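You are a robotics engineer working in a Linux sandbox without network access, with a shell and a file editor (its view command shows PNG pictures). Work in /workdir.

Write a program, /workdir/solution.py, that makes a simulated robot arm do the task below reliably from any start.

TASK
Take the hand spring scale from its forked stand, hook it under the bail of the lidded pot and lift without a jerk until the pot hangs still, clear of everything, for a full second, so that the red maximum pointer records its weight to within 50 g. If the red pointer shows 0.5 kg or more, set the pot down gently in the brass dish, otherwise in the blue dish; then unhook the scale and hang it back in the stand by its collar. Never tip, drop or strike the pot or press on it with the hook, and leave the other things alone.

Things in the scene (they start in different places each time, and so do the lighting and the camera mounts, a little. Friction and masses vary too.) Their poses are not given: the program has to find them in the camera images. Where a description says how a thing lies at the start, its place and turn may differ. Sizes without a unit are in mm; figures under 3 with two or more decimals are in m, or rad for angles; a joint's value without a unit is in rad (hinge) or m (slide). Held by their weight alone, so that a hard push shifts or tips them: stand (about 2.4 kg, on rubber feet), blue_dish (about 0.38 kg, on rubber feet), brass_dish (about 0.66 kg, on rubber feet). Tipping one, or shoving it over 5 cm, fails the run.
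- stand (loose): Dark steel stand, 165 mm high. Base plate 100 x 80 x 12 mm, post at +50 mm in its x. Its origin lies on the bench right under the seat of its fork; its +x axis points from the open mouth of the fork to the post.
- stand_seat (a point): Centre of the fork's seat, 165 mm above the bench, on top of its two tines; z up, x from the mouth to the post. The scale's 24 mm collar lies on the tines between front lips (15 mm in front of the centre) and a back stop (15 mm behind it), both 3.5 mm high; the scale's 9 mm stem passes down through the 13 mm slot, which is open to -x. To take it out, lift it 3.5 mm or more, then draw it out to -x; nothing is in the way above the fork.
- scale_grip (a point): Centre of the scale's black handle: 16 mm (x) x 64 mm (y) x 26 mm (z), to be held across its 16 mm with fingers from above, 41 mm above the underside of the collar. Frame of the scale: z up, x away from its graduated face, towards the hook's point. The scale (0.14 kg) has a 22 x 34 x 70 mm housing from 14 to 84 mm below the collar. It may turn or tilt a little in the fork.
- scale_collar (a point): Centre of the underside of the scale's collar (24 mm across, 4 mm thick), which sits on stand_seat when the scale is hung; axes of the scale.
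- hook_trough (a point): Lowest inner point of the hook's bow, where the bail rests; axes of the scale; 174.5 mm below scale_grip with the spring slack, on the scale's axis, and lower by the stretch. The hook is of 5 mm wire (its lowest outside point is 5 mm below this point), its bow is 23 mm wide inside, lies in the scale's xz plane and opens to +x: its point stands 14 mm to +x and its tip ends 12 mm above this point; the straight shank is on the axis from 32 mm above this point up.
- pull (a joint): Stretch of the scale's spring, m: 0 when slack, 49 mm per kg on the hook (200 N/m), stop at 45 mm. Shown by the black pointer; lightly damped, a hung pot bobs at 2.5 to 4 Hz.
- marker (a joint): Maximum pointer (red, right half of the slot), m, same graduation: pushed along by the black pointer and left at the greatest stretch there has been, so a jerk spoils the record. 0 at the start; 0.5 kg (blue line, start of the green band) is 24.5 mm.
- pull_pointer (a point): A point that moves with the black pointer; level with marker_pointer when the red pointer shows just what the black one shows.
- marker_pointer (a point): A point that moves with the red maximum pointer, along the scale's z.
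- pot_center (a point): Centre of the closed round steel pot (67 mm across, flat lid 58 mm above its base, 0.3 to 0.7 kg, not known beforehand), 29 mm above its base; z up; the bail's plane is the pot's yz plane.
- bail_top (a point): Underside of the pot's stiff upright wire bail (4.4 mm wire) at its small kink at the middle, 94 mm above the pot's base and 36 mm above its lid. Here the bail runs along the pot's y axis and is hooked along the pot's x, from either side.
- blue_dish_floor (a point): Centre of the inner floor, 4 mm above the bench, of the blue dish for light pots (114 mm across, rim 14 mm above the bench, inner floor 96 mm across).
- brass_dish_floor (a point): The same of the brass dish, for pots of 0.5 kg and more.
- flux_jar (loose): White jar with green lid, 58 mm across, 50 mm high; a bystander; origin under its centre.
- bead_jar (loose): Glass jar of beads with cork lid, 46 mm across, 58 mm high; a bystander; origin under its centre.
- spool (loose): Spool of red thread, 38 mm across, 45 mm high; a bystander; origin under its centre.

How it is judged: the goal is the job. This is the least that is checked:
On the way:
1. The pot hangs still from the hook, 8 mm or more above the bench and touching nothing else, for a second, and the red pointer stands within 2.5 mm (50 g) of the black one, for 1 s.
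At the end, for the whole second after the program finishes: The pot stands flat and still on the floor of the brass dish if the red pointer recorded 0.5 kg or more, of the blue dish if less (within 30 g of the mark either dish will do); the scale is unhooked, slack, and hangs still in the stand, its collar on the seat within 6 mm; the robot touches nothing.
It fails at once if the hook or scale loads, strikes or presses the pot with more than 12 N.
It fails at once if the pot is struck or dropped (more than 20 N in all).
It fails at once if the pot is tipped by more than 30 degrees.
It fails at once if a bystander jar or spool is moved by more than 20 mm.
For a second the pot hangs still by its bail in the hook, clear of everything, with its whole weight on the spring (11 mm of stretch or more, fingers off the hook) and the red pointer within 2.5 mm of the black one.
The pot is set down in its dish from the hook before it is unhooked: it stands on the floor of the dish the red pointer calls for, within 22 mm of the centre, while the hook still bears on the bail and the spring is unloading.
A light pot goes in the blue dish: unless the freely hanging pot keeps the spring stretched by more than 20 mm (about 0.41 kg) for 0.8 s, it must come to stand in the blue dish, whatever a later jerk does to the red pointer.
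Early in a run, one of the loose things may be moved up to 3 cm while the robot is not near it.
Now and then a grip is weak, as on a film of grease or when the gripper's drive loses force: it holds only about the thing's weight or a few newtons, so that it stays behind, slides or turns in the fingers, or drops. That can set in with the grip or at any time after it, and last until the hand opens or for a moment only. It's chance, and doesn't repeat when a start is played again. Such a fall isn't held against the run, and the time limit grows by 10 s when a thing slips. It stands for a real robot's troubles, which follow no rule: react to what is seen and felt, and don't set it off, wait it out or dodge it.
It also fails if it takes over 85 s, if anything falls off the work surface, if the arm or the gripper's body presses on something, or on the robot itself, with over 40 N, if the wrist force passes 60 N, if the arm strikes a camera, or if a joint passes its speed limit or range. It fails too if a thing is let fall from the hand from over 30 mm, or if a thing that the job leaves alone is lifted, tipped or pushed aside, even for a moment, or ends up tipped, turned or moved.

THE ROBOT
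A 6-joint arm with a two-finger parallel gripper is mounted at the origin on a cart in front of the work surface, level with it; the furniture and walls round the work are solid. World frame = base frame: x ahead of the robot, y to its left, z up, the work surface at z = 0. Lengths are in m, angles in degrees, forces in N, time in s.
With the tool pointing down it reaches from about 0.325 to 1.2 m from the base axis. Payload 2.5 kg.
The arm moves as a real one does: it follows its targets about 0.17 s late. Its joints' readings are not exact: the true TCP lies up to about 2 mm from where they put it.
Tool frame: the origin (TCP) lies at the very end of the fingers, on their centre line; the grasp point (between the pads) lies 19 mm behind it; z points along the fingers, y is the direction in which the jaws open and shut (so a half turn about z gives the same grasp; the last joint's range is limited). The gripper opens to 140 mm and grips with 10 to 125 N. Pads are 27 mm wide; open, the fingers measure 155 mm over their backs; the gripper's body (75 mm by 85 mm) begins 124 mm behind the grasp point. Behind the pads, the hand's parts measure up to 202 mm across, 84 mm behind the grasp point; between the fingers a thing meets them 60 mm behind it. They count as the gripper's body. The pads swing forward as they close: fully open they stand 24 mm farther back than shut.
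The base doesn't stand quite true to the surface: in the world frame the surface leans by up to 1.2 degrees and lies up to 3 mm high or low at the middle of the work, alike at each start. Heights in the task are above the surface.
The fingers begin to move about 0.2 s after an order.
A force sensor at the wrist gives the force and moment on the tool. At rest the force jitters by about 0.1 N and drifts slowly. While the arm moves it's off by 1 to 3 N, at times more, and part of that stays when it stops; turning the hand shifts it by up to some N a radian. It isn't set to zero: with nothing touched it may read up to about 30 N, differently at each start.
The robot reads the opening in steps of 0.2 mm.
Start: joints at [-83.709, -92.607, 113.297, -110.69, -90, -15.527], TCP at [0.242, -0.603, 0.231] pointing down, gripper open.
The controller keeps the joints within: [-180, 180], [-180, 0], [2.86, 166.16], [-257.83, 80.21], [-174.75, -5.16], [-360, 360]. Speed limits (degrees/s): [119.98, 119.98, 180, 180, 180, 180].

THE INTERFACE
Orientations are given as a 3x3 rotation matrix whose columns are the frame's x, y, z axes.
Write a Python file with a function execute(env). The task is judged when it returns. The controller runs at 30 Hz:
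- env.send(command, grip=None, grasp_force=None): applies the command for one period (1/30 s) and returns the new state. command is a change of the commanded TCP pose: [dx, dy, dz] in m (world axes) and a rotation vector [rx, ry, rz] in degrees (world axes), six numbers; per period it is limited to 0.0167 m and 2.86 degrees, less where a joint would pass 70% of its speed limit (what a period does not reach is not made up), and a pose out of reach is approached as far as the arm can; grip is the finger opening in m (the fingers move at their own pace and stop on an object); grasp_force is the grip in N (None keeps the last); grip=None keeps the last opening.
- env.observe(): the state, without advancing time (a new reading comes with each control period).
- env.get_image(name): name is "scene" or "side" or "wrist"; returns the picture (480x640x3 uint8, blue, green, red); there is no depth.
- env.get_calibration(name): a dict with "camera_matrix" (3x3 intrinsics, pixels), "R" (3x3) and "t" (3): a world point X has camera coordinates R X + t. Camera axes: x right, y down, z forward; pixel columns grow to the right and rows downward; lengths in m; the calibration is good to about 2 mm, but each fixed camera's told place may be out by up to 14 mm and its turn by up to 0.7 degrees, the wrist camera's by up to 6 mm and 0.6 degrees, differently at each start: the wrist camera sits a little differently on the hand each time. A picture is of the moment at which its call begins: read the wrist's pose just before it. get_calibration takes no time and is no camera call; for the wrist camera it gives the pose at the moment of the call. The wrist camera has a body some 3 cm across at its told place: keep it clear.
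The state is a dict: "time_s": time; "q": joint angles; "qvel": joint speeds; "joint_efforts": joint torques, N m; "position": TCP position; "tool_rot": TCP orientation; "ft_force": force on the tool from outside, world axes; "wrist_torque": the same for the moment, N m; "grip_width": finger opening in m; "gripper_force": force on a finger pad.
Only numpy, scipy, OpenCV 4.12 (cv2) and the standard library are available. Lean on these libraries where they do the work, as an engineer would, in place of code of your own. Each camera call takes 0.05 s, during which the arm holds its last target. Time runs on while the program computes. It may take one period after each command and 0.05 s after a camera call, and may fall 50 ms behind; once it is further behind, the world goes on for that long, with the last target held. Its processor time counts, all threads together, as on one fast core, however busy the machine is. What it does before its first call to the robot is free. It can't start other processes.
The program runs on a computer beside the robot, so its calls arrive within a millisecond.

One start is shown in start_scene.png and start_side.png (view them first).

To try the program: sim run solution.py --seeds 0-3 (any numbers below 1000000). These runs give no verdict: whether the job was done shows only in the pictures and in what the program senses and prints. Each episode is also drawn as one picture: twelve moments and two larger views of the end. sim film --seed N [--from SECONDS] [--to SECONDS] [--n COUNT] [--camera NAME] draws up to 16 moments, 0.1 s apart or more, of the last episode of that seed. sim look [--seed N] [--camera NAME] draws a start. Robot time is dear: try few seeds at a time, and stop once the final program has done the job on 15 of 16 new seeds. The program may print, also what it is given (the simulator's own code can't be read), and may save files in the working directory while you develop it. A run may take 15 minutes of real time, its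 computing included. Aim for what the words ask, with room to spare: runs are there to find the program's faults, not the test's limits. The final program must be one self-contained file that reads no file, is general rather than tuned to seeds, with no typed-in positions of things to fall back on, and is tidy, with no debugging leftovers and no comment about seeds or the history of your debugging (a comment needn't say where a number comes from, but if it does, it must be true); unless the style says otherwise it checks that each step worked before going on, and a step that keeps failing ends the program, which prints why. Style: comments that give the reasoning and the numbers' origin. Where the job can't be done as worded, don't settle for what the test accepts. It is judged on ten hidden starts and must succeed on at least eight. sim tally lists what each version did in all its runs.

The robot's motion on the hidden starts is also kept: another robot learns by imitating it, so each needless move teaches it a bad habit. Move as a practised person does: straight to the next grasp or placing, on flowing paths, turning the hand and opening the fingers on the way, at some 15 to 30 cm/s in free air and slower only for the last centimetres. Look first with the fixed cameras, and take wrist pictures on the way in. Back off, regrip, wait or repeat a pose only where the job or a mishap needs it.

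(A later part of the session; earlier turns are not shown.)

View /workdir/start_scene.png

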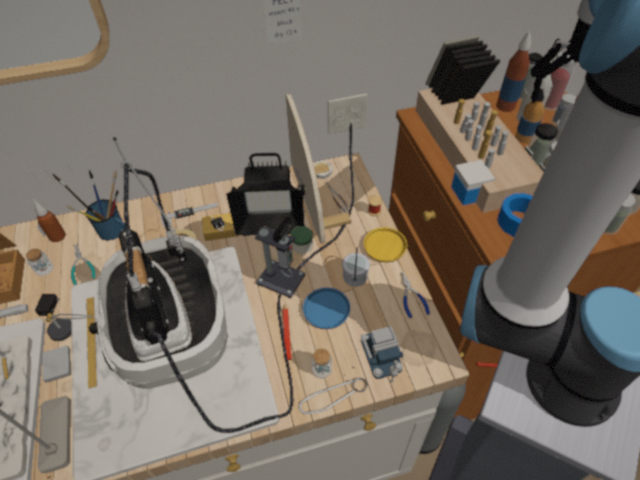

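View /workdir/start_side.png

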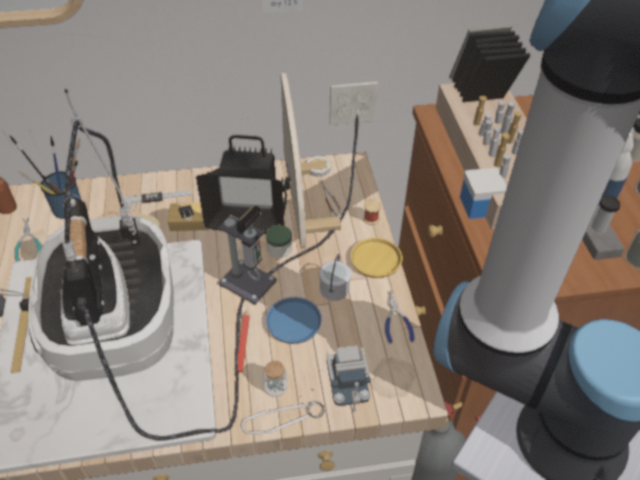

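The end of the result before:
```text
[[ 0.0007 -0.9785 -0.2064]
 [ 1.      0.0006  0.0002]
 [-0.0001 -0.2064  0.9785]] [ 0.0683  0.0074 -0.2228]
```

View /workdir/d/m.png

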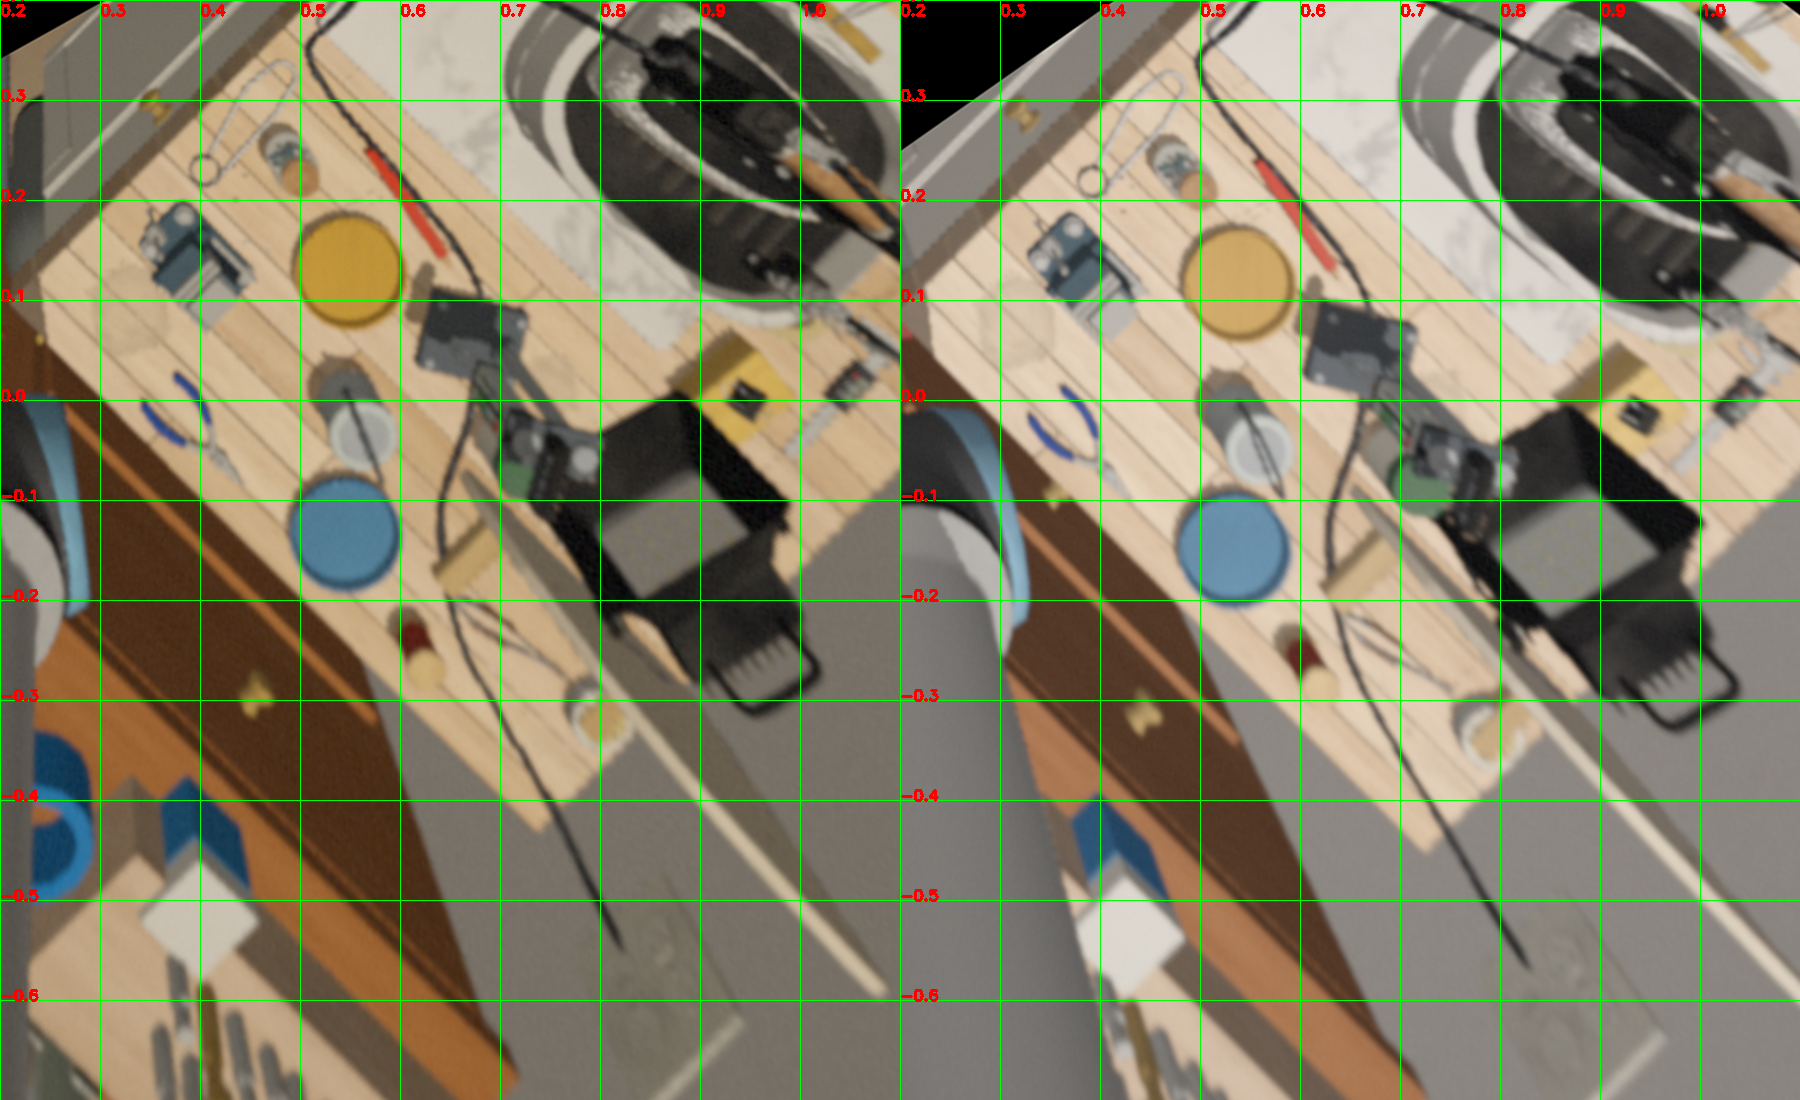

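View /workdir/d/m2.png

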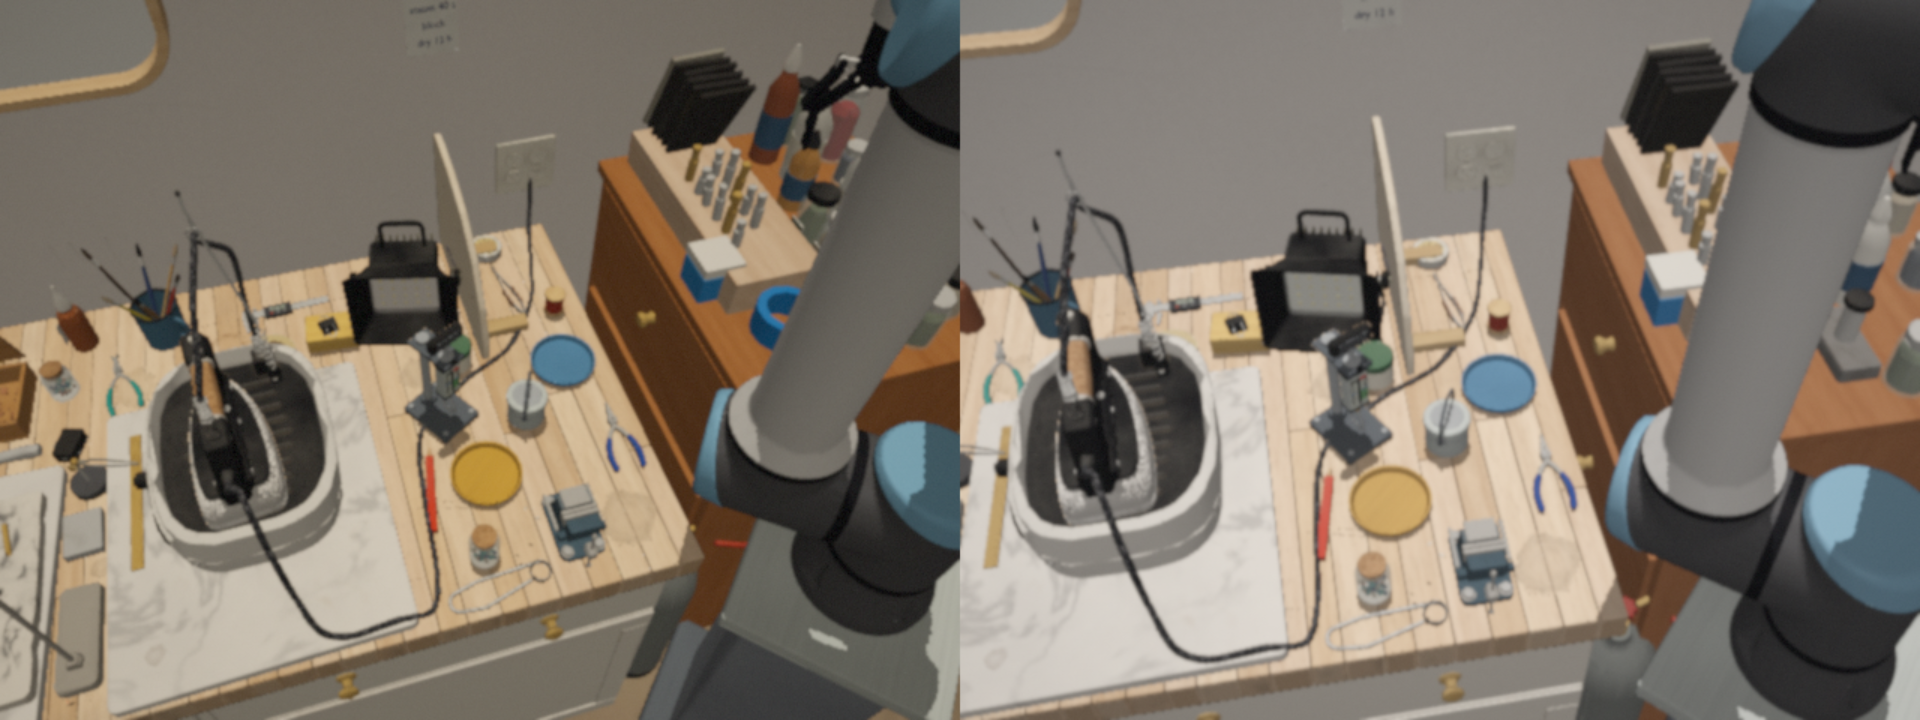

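```bash
cd /workdir; cat > cap2.py <<'E'
import numpy as np, cv2, pickle, time
from scipy.spatial.transform import Rotation as Ro
def execute(env):
    s=env.observe(); P=s['position'].copy(); Y=np.degrees(np.arctan2(s['tool_rot'][1,0],s['tool_rot'][0,0]))
    o={'w':[],'log':[]}
    for n in ("scene","side"):
        c=env.get_calibration(n); o[n]=(env.get_image(n),c)
    def snap():
        s=env.observe();c=env.get_calibration('wrist');o['w'].append((env.get_image('wrist'),c,s))
    def go(p,y,mid=False):
        nonlocal P,Y
        p=np.array(p);n=int(max(np.linalg.norm(p-P)/.17,abs(y-Y)/40,.6)*30)
        u=np.linspace(0,1,n+1);u=u**3*(10-15*u+6*u*u)
        for i,d in enumerate(np.diff(u)):
            o['log'].append(env.send([*(p-P)*d,0,0,(y-Y)*d]))
            if mid and i==n//2: snap()
        P,Y=p,y
        for i in range(15): o['log'].append(env.send([0]*6))
        snap()
    go([.3,-.45,.34],-75)
    go([.50,-.15,.33],-90)
    go([.54,0,.30],-90,True)
    go([.54,.12,.28],-90)
    go([.6,.06,.28],-90)
    go([.66,.06,.28],-90)
    go([.66,.06,.235],-90)
    go([.60,.06,.26],-180)
    go([.53,.06,.17],-180)
    go([.53,.02,.15],-180)
    go([.60,.06,.28],-180)
    go([.66,.1,.28],-270)
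    pickle.dump(o,open('/workdir/d/sv_%d.pkl'%(time.time()*1000),'wb'))
E
sim run cap2.py --seeds 0; python3 -c "
import pickle,glob,cv2,numpy as np
o=pickle.load(open(sorted(glob.glob('d/sv_*'))[0],'rb'))
I=[w[0] for w in o['w']][1:]
cv2.imwrite('d/m.png',np.vstack([np.hstack(I[k:k+3]) for k in (0,3,6,9)]))"
```

View /workdir/d/m.png

```text
seed 0: ran (21.28 s)
  peaks (forces smoothed over 0.04 s; joint_speed as a share of its limit): {'wrist_N': 1.81, 'joint_speed': 0.43}
seed 0 drawn, picture: /workdir/pics/film_3_0.png
1 run
```

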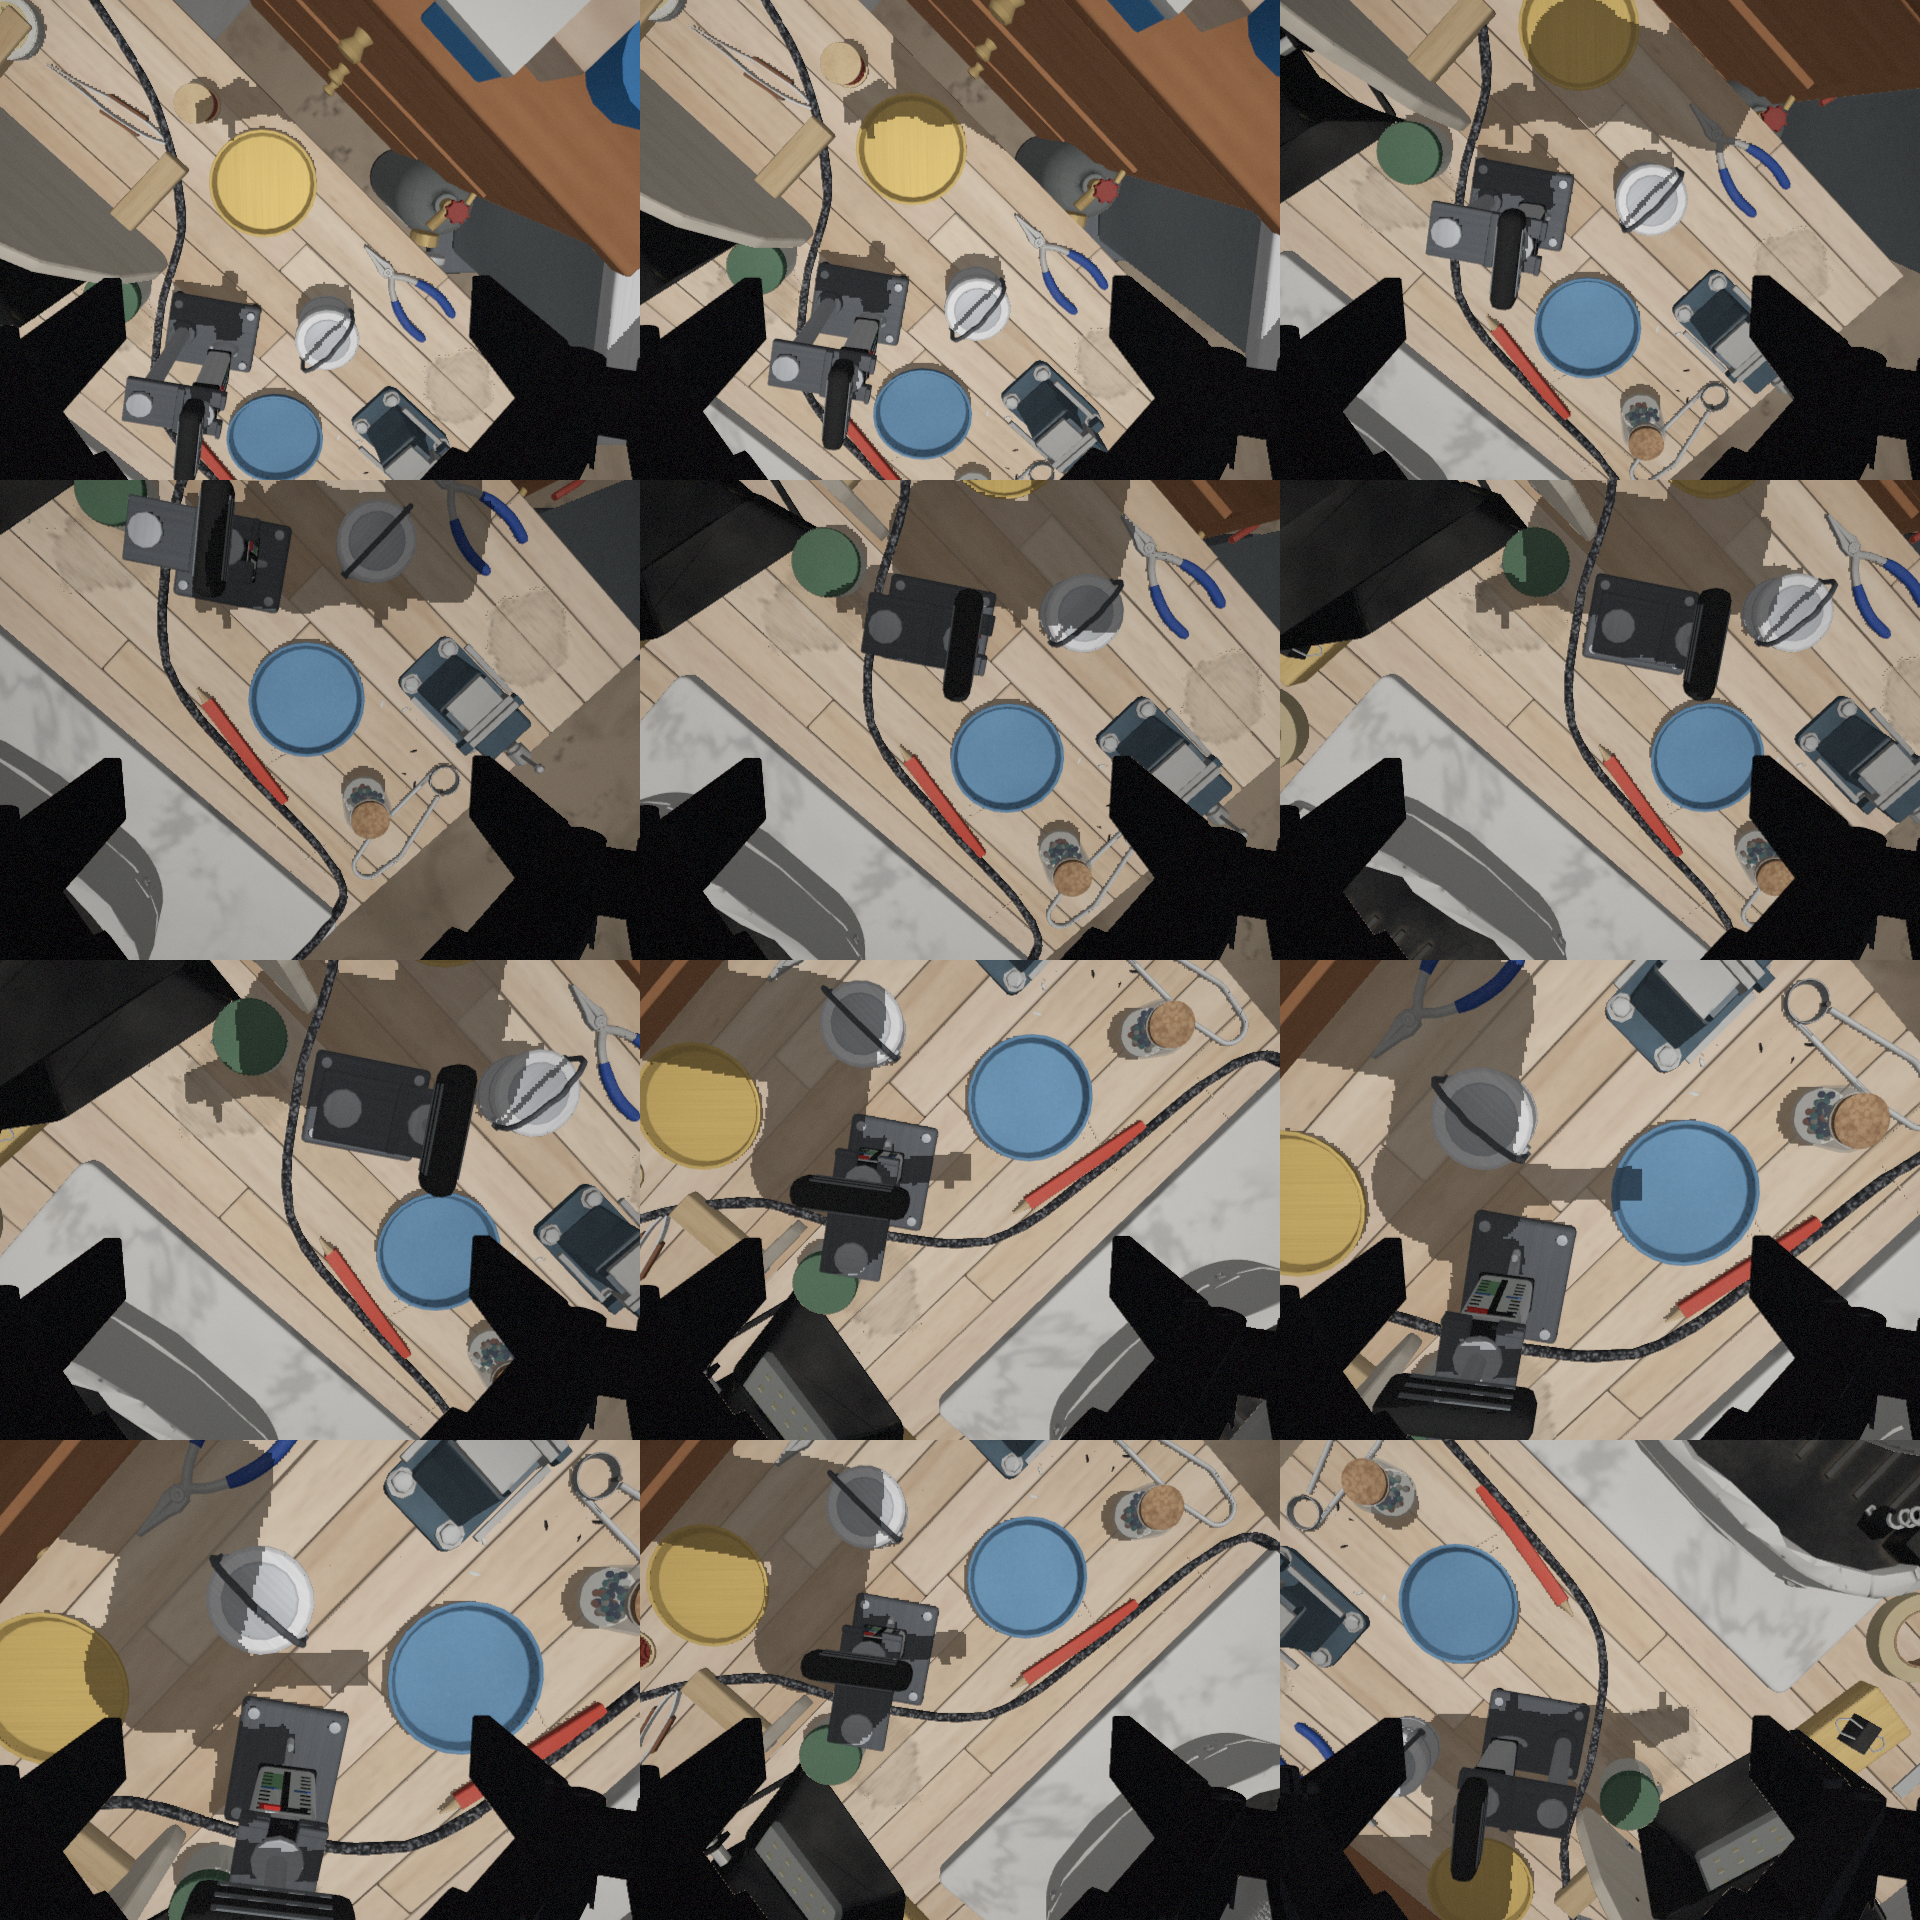

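```bash
cd /workdir; cat > ba.py <<'E'
import pickle,glob,cv2,numpy as np,sys
from scipy.optimize import least_squares
from scipy.spatial.transform import Rotation as Ro
np.set_printoptions(precision=4,suppress=True,linewidth=150)
o=pickle.load(open(sorted(glob.glob('d/sv_*'))[int(sys.argv[1])],'rb'))
W=o['w'][1:]
sift=cv2.SIFT_create(contrastThreshold=.02)
F=[sift.detectAndCompute(w[0],None) for w in W]
K=W[0][1]['camera_matrix']
for w in W:
    s,c=w[2],w[1];print(s['position'],s['tool_rot'].T@(-c['R'].T@c['t']-s['position']))
I,J,A,B=[],[],[],[]
for i in range(len(W)):
  for j in range(i):
    for m,n in cv2.BFMatcher().knnMatch(F[i][1],F[j][1],k=2):
        if m.distance<.6*n.distance:
            I+=[i];J+=[j];A+=[F[i][0][m.queryIdx].pt];B+=[F[j][0][m.trainIdx].pt]
I,J,A,B=map(np.array,(I,J,A,B));A=A-.25;B=B-.25
R0=np.array([w[1]['R'] for w in W]);C0=np.array([-w[1]['R'].T@w[1]['t'] for w in W])
def rays(p,I,A):
    x=(A-K[:2,2])/(K[0,0]*(1+p[7]));x=x*(1+p[6]*(x**2).sum(1,keepdims=True))
    d=np.c_[x,np.ones(len(x))]@Ro.from_rotvec(p[3:6]).as_matrix().T
    d=np.einsum('nji,nj->ni',R0[I],d);return C0[I]+np.einsum('nji,j->ni',R0[I],p[:3]),d/np.linalg.norm(d,axis=1,keepdims=True)
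def res(p,full=False):
    c,d=rays(p,I,A);e,f=rays(p,J,B);n=np.cross(d,f);nn=(n*n).sum(1)
    t=(np.cross(e-c,f)*n).sum(1)/nn
    r=((e-c)*n).sum(1)/np.sqrt(nn)/np.abs(t)*515
    return (r,c+d*t[:,None],np.sqrt(nn)) if full else np.r_[r,p[:3]/.01]
p=np.zeros(8);r,X,n=res(p,1);k=(abs(r)<25)&(X[:,2]>-.05)&(X[:,2]<.25)&(n>.08)
I,J,A,B=I[k],J[k],A[k],B[k]
for m in (6,7,8):
    q=least_squares(lambda q:res(np.r_[q,np.zeros(8-m)]),p[:m],loss='cauchy',f_scale=.5,x_scale=.01).x
    pp=np.r_[q,np.zeros(8-m)];r,X,n=res(pp,1);print(m,q,len(r),np.median(abs(r)))
    print([round(np.median(abs(r[(I==i)|(J==i)])),2) for i in range(len(W))])
    k=(abs(r)<.5)&(abs(X[:,2])<.012)&(n>.15);Y=X[k]
    pl=least_squares(lambda a:(Y[:,2]-a[0]-a[1]*(Y[:,0]-.58)-a[2]*Y[:,1])*1e3,[0,0,0],loss='cauchy',f_scale=.5).x;print('plane',pl,k.sum())
    if m==7: np.save('d/he.npy',pp)
im=W[2][0].copy()
z=(Y[:,2]-pl[0]-pl[1]*(Y[:,0]-.58)-pl[2]*Y[:,1])*1e3;print(np.histogram(z,np.arange(-6,8)))
E
python3 ba.py 0; python3 -c "
import pickle,glob,cv2,numpy as np
o=pickle.load(open(sorted(glob.glob('d/sv_*'))[0],'rb'))
I=[w[0] for w in o['w']][1:]
def c(i,x,y): return cv2.resize((255*(I[i][y:y+200,x:x+200]/255)**.6).astype('u1'),None,fx=3,fy=3,interpolation=cv2.INTER_CUBIC)
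T=[c(0,100,280),c(1,110,255),c(2,120,130),c(3,110,0),c(6,290,60),c(9,200,250),c(11,140,245),c(0,230,240),c(6,430,30)]
cv2.imwrite('d/m.png',np.vstack([np.hstack(T[k:k+3]) for k in (0,3,6)]))"
```

View /workdir/d/m.png

View /workdir/pics/film_3_0.png

```text
[ 0.5  -0.15  0.33] [ 0.0683  0.0074 -0.2228]
[ 0.5101 -0.1141  0.3228] [ 0.0683  0.0074 -0.2228]
[ 0.54   -0.0001  0.3   ] [ 0.0683  0.0074 -0.2228]
[0.54   0.1199 0.28  ] [ 0.0683  0.0074 -0.2228]
[0.6  0.06 0.28] [ 0.0683  0.0074 -0.2228]
[0.66 0.06 0.28] [ 0.0683  0.0074 -0.2228]
[0.66  0.06  0.235] [ 0.0683  0.0074 -0.2228]
[0.6  0.06 0.26] [ 0.0683  0.0074 -0.2228]
[0.53 0.06 0.17] [ 0.0683  0.0074 -0.2228]
[0.53 0.02 0.15] [ 0.0683  0.0074 -0.2228]
[0.6  0.06 0.28] [ 0.0683  0.0074 -0.2228]
[0.66 0.1  0.28] [ 0.0683  0.0074 -0.2228]
6 [-0.0012 -0.0025 -0.0006  0.0039  0.0067  0.0076] 2084 0.3113317268990749
[np.float64(0.42), np.float64(0.34), np.float64(0.34), np.float64(0.34), np.float64(0.27), np.float64(0.34), np.float64(0.34), np.float64(0.25), np.float64(0.28), np.float64(0.35), np.float64(0.28), np.float64(0.32)]
plane [-0.0038  0.0011 -0.005 ] 839
7 [-0.0012 -0.0025 -0.0006  0.0043  0.0067  0.0075 -0.005 ] 2084 0.31296256316338117
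[np.float64(0.45), np.float64(0.32), np.float64(0.35), np.float64(0.34), np.float64(0.27), np.float64(0.33), np.float64(0.34), np.float64(0.23), np.float64(0.29), np.float64(0.33), np.float64(0.27), np.float64(0.31)]
plane [-0.0044  0.0014 -0.0049] 840
8 [-0.0013 -0.0026 -0.0006  0.0042  0.0068  0.0076 -0.0051  0.0013] 2084 0.30882407544014967
[np.float64(0.47), np.float64(0.33), np.float64(0.35), np.float64(0.35), np.float64(0.26), np.float64(0.33), np.float64(0.33), np.float64(0.23), np.float64(0.28), np.float64(0.34), np.float64(0.27), np.float64(0.31)]
plane [-0.005   0.002  -0.0043] 840
(array([  5,   9,  18,  37,  85, 126, 104,  51,  26,  21,  29,  28,  51]), array([-6, -5, -4, -3, -2, -1,  0,  1,  2,  3,  4,  5,  6,  7]))
```

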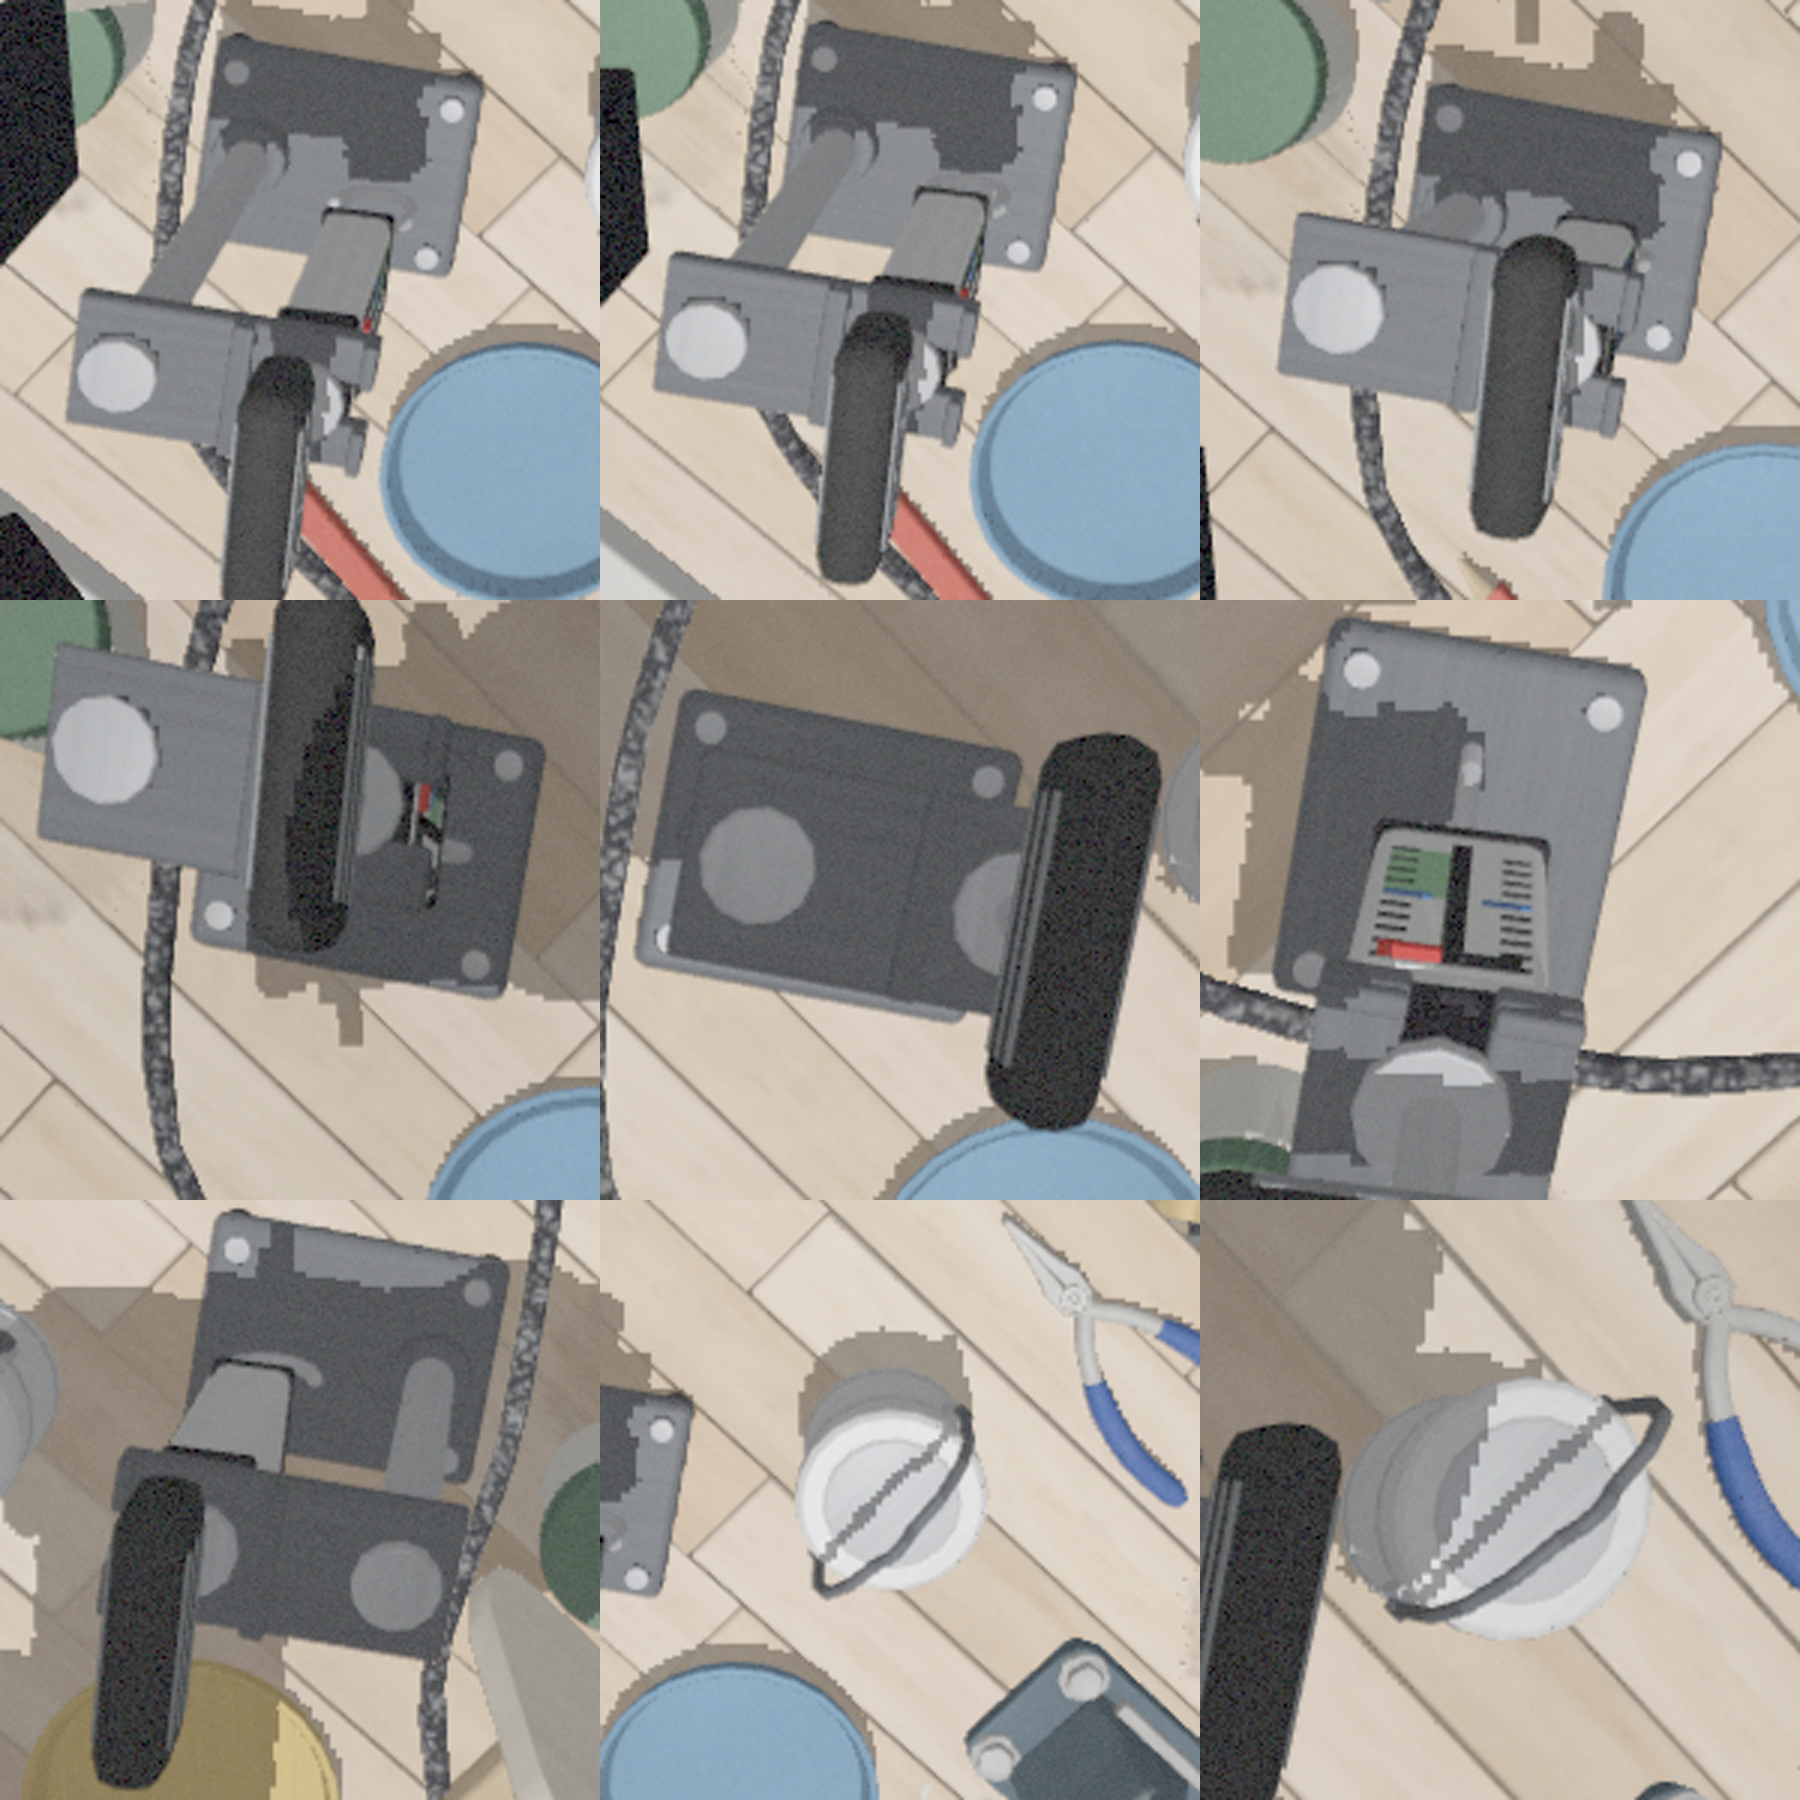

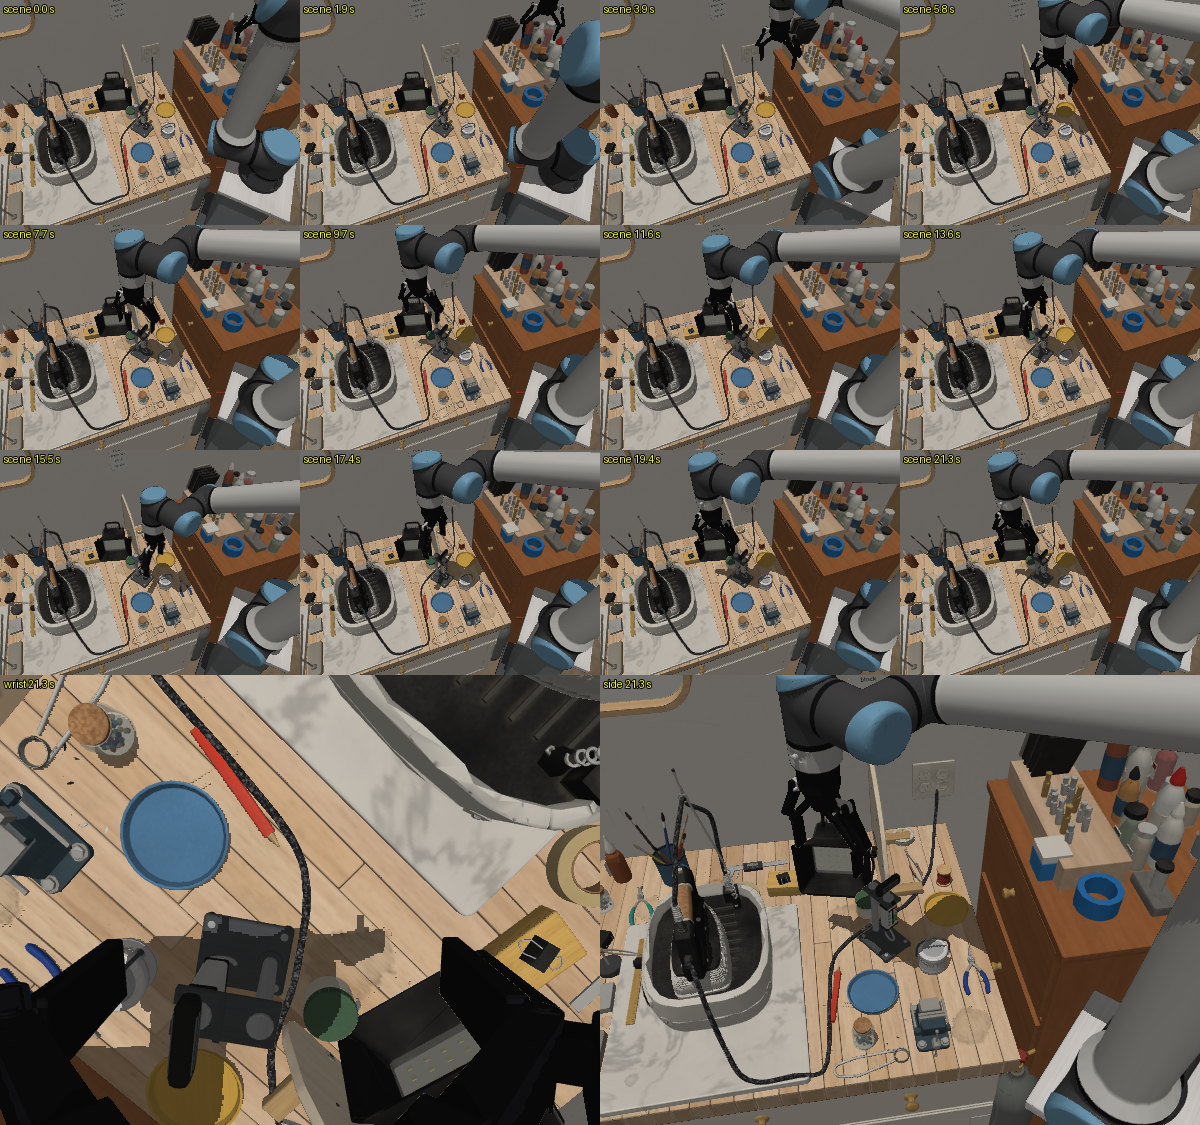

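```bash
cd /workdir; cat > tri.py <<'E'
import pickle,glob,cv2,numpy as np
from scipy.spatial.transform import Rotation as Ro
np.set_printoptions(precision=1,suppress=True,linewidth=150)
o=pickle.load(open(sorted(glob.glob('d/sv_*'))[0],'rb'));W=o['w'][1:];p=np.load('d/he.npy')
def ray(i,u):
    c=W[i][1] if isinstance(i,int) else o[i][1];q=p if isinstance(i,int) else 0*p
    d=c['R'].T@Ro.from_rotvec(q[3:6]).apply(np.linalg.solve(c['camera_matrix'],[*u,1]))
    return -c['R'].T@c['t']+c['R'].T@q[:3],d/np.linalg.norm(d)
def tri(*ob):
    A=0;b=0
    for i,u in ob:
        c,d=ray(i,u);M=np.eye(3)-np.outer(d,d);A=A+M;b=b+M@c
    return np.linalg.solve(A,b)*1e3
T=[(0,100,280),(1,110,255),(2,120,130),(3,110,0),(6,290,60),(9,200,250),(11,140,245),(0,230,240),(6,430,30)]
def z(x,y):
    i,a,b=T[y//600*3+x//600];return i,(a+(x%600-1)/3,b+(y%600-1)/3)
P=dict(cap=tri(z(117,376),z(706,341),z(1338,309),z(105,749),z(757,865),z(396,1586)),
s1=tri(z(237,72),z(824,59),z(1449,118),z(711,727)),s2=tri(z(451,110),z(1689,163),z(509,766),z(988,781),z(1361,670)),
s3=tri(z(427,259),z(1658,337),z(476,965),z(1604,713),z(237,1250)),s4=tri(z(219,915),z(477,1292)),
f1=tri(z(84,293),z(1298,214),z(58,646),z(447,1658)),f2=tri(z(67,420),z(1279,371),z(39,834),z(669,953)),
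lip=tri(z(357,474),z(1617,436),z(956,445),z(1585,1030)),
kink=tri(z(893,1558),z(1540,1545),(3,(376,60))),
sh=tri(z(822,1592),z(1420,1614),(3,(343,95))),sh2=tri(z(968,1440),z(1663,1413),(3,(409,26))))
print(P)
ex=(P['s1']+P['s4']-P['s2']-P['s3']);a=np.arctan2(ex[1],ex[0]);R=Ro.from_rotvec([0,0,a]).as_matrix();O=P['cap']-R[:,0]*50;O[2]=-4
print(O,np.degrees(a))
for k,v in P.items():print(k,R.T@(v-O))
cv2.imwrite('d/m.png',cv2.resize(np.vstack([np.hstack([W[0][0],W[1][0]]),np.hstack([o['scene'][0],o['side'][0]])]),None,fx=1.5,fy=1.5))
E
python3 tri.py
```

View /workdir/d/m.png

```text
{'cap': array([636.9,   0.8, 165.9]), 's1': array([641. , -32. ,  11.9]), 's2': array([562.7, -16.5,  10.8]), 's3': array([574.1,  42.7,  10.6]), 's4': array([652.7,  27.5,  10.2]), 'f1': array([647.3, -20.6, 159.2]), 'f2': array([653.4,  17.1, 161.1]), 'lip': array([572.8,  32.5, 165. ]), 'kink': array([482.6,   0.5,  80. ]), 'sh': array([505.9,  21.9,  61.3]), 'sh2': array([453.5, -30.7,  64.7])}
[587.9  10.4  -4. ] -11.039623458477974
cap [ 50.    0.  169.9]
s1 [ 60.3 -31.4  15.9]
s2 [-19.6 -31.2  14.8]
s3 [-19.7  29.   14.6]
s4 [60.4 29.2 14.2]
f1 [ 64.3 -19.1 163.2]
f2 [ 63.1  19.1 165.1]
lip [-19.   18.8 169. ]
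kink [-101.4  -29.9   84. ]
sh [-82.7  -4.4  65.3]
sh2 [-124.   -66.1   68.7]
```

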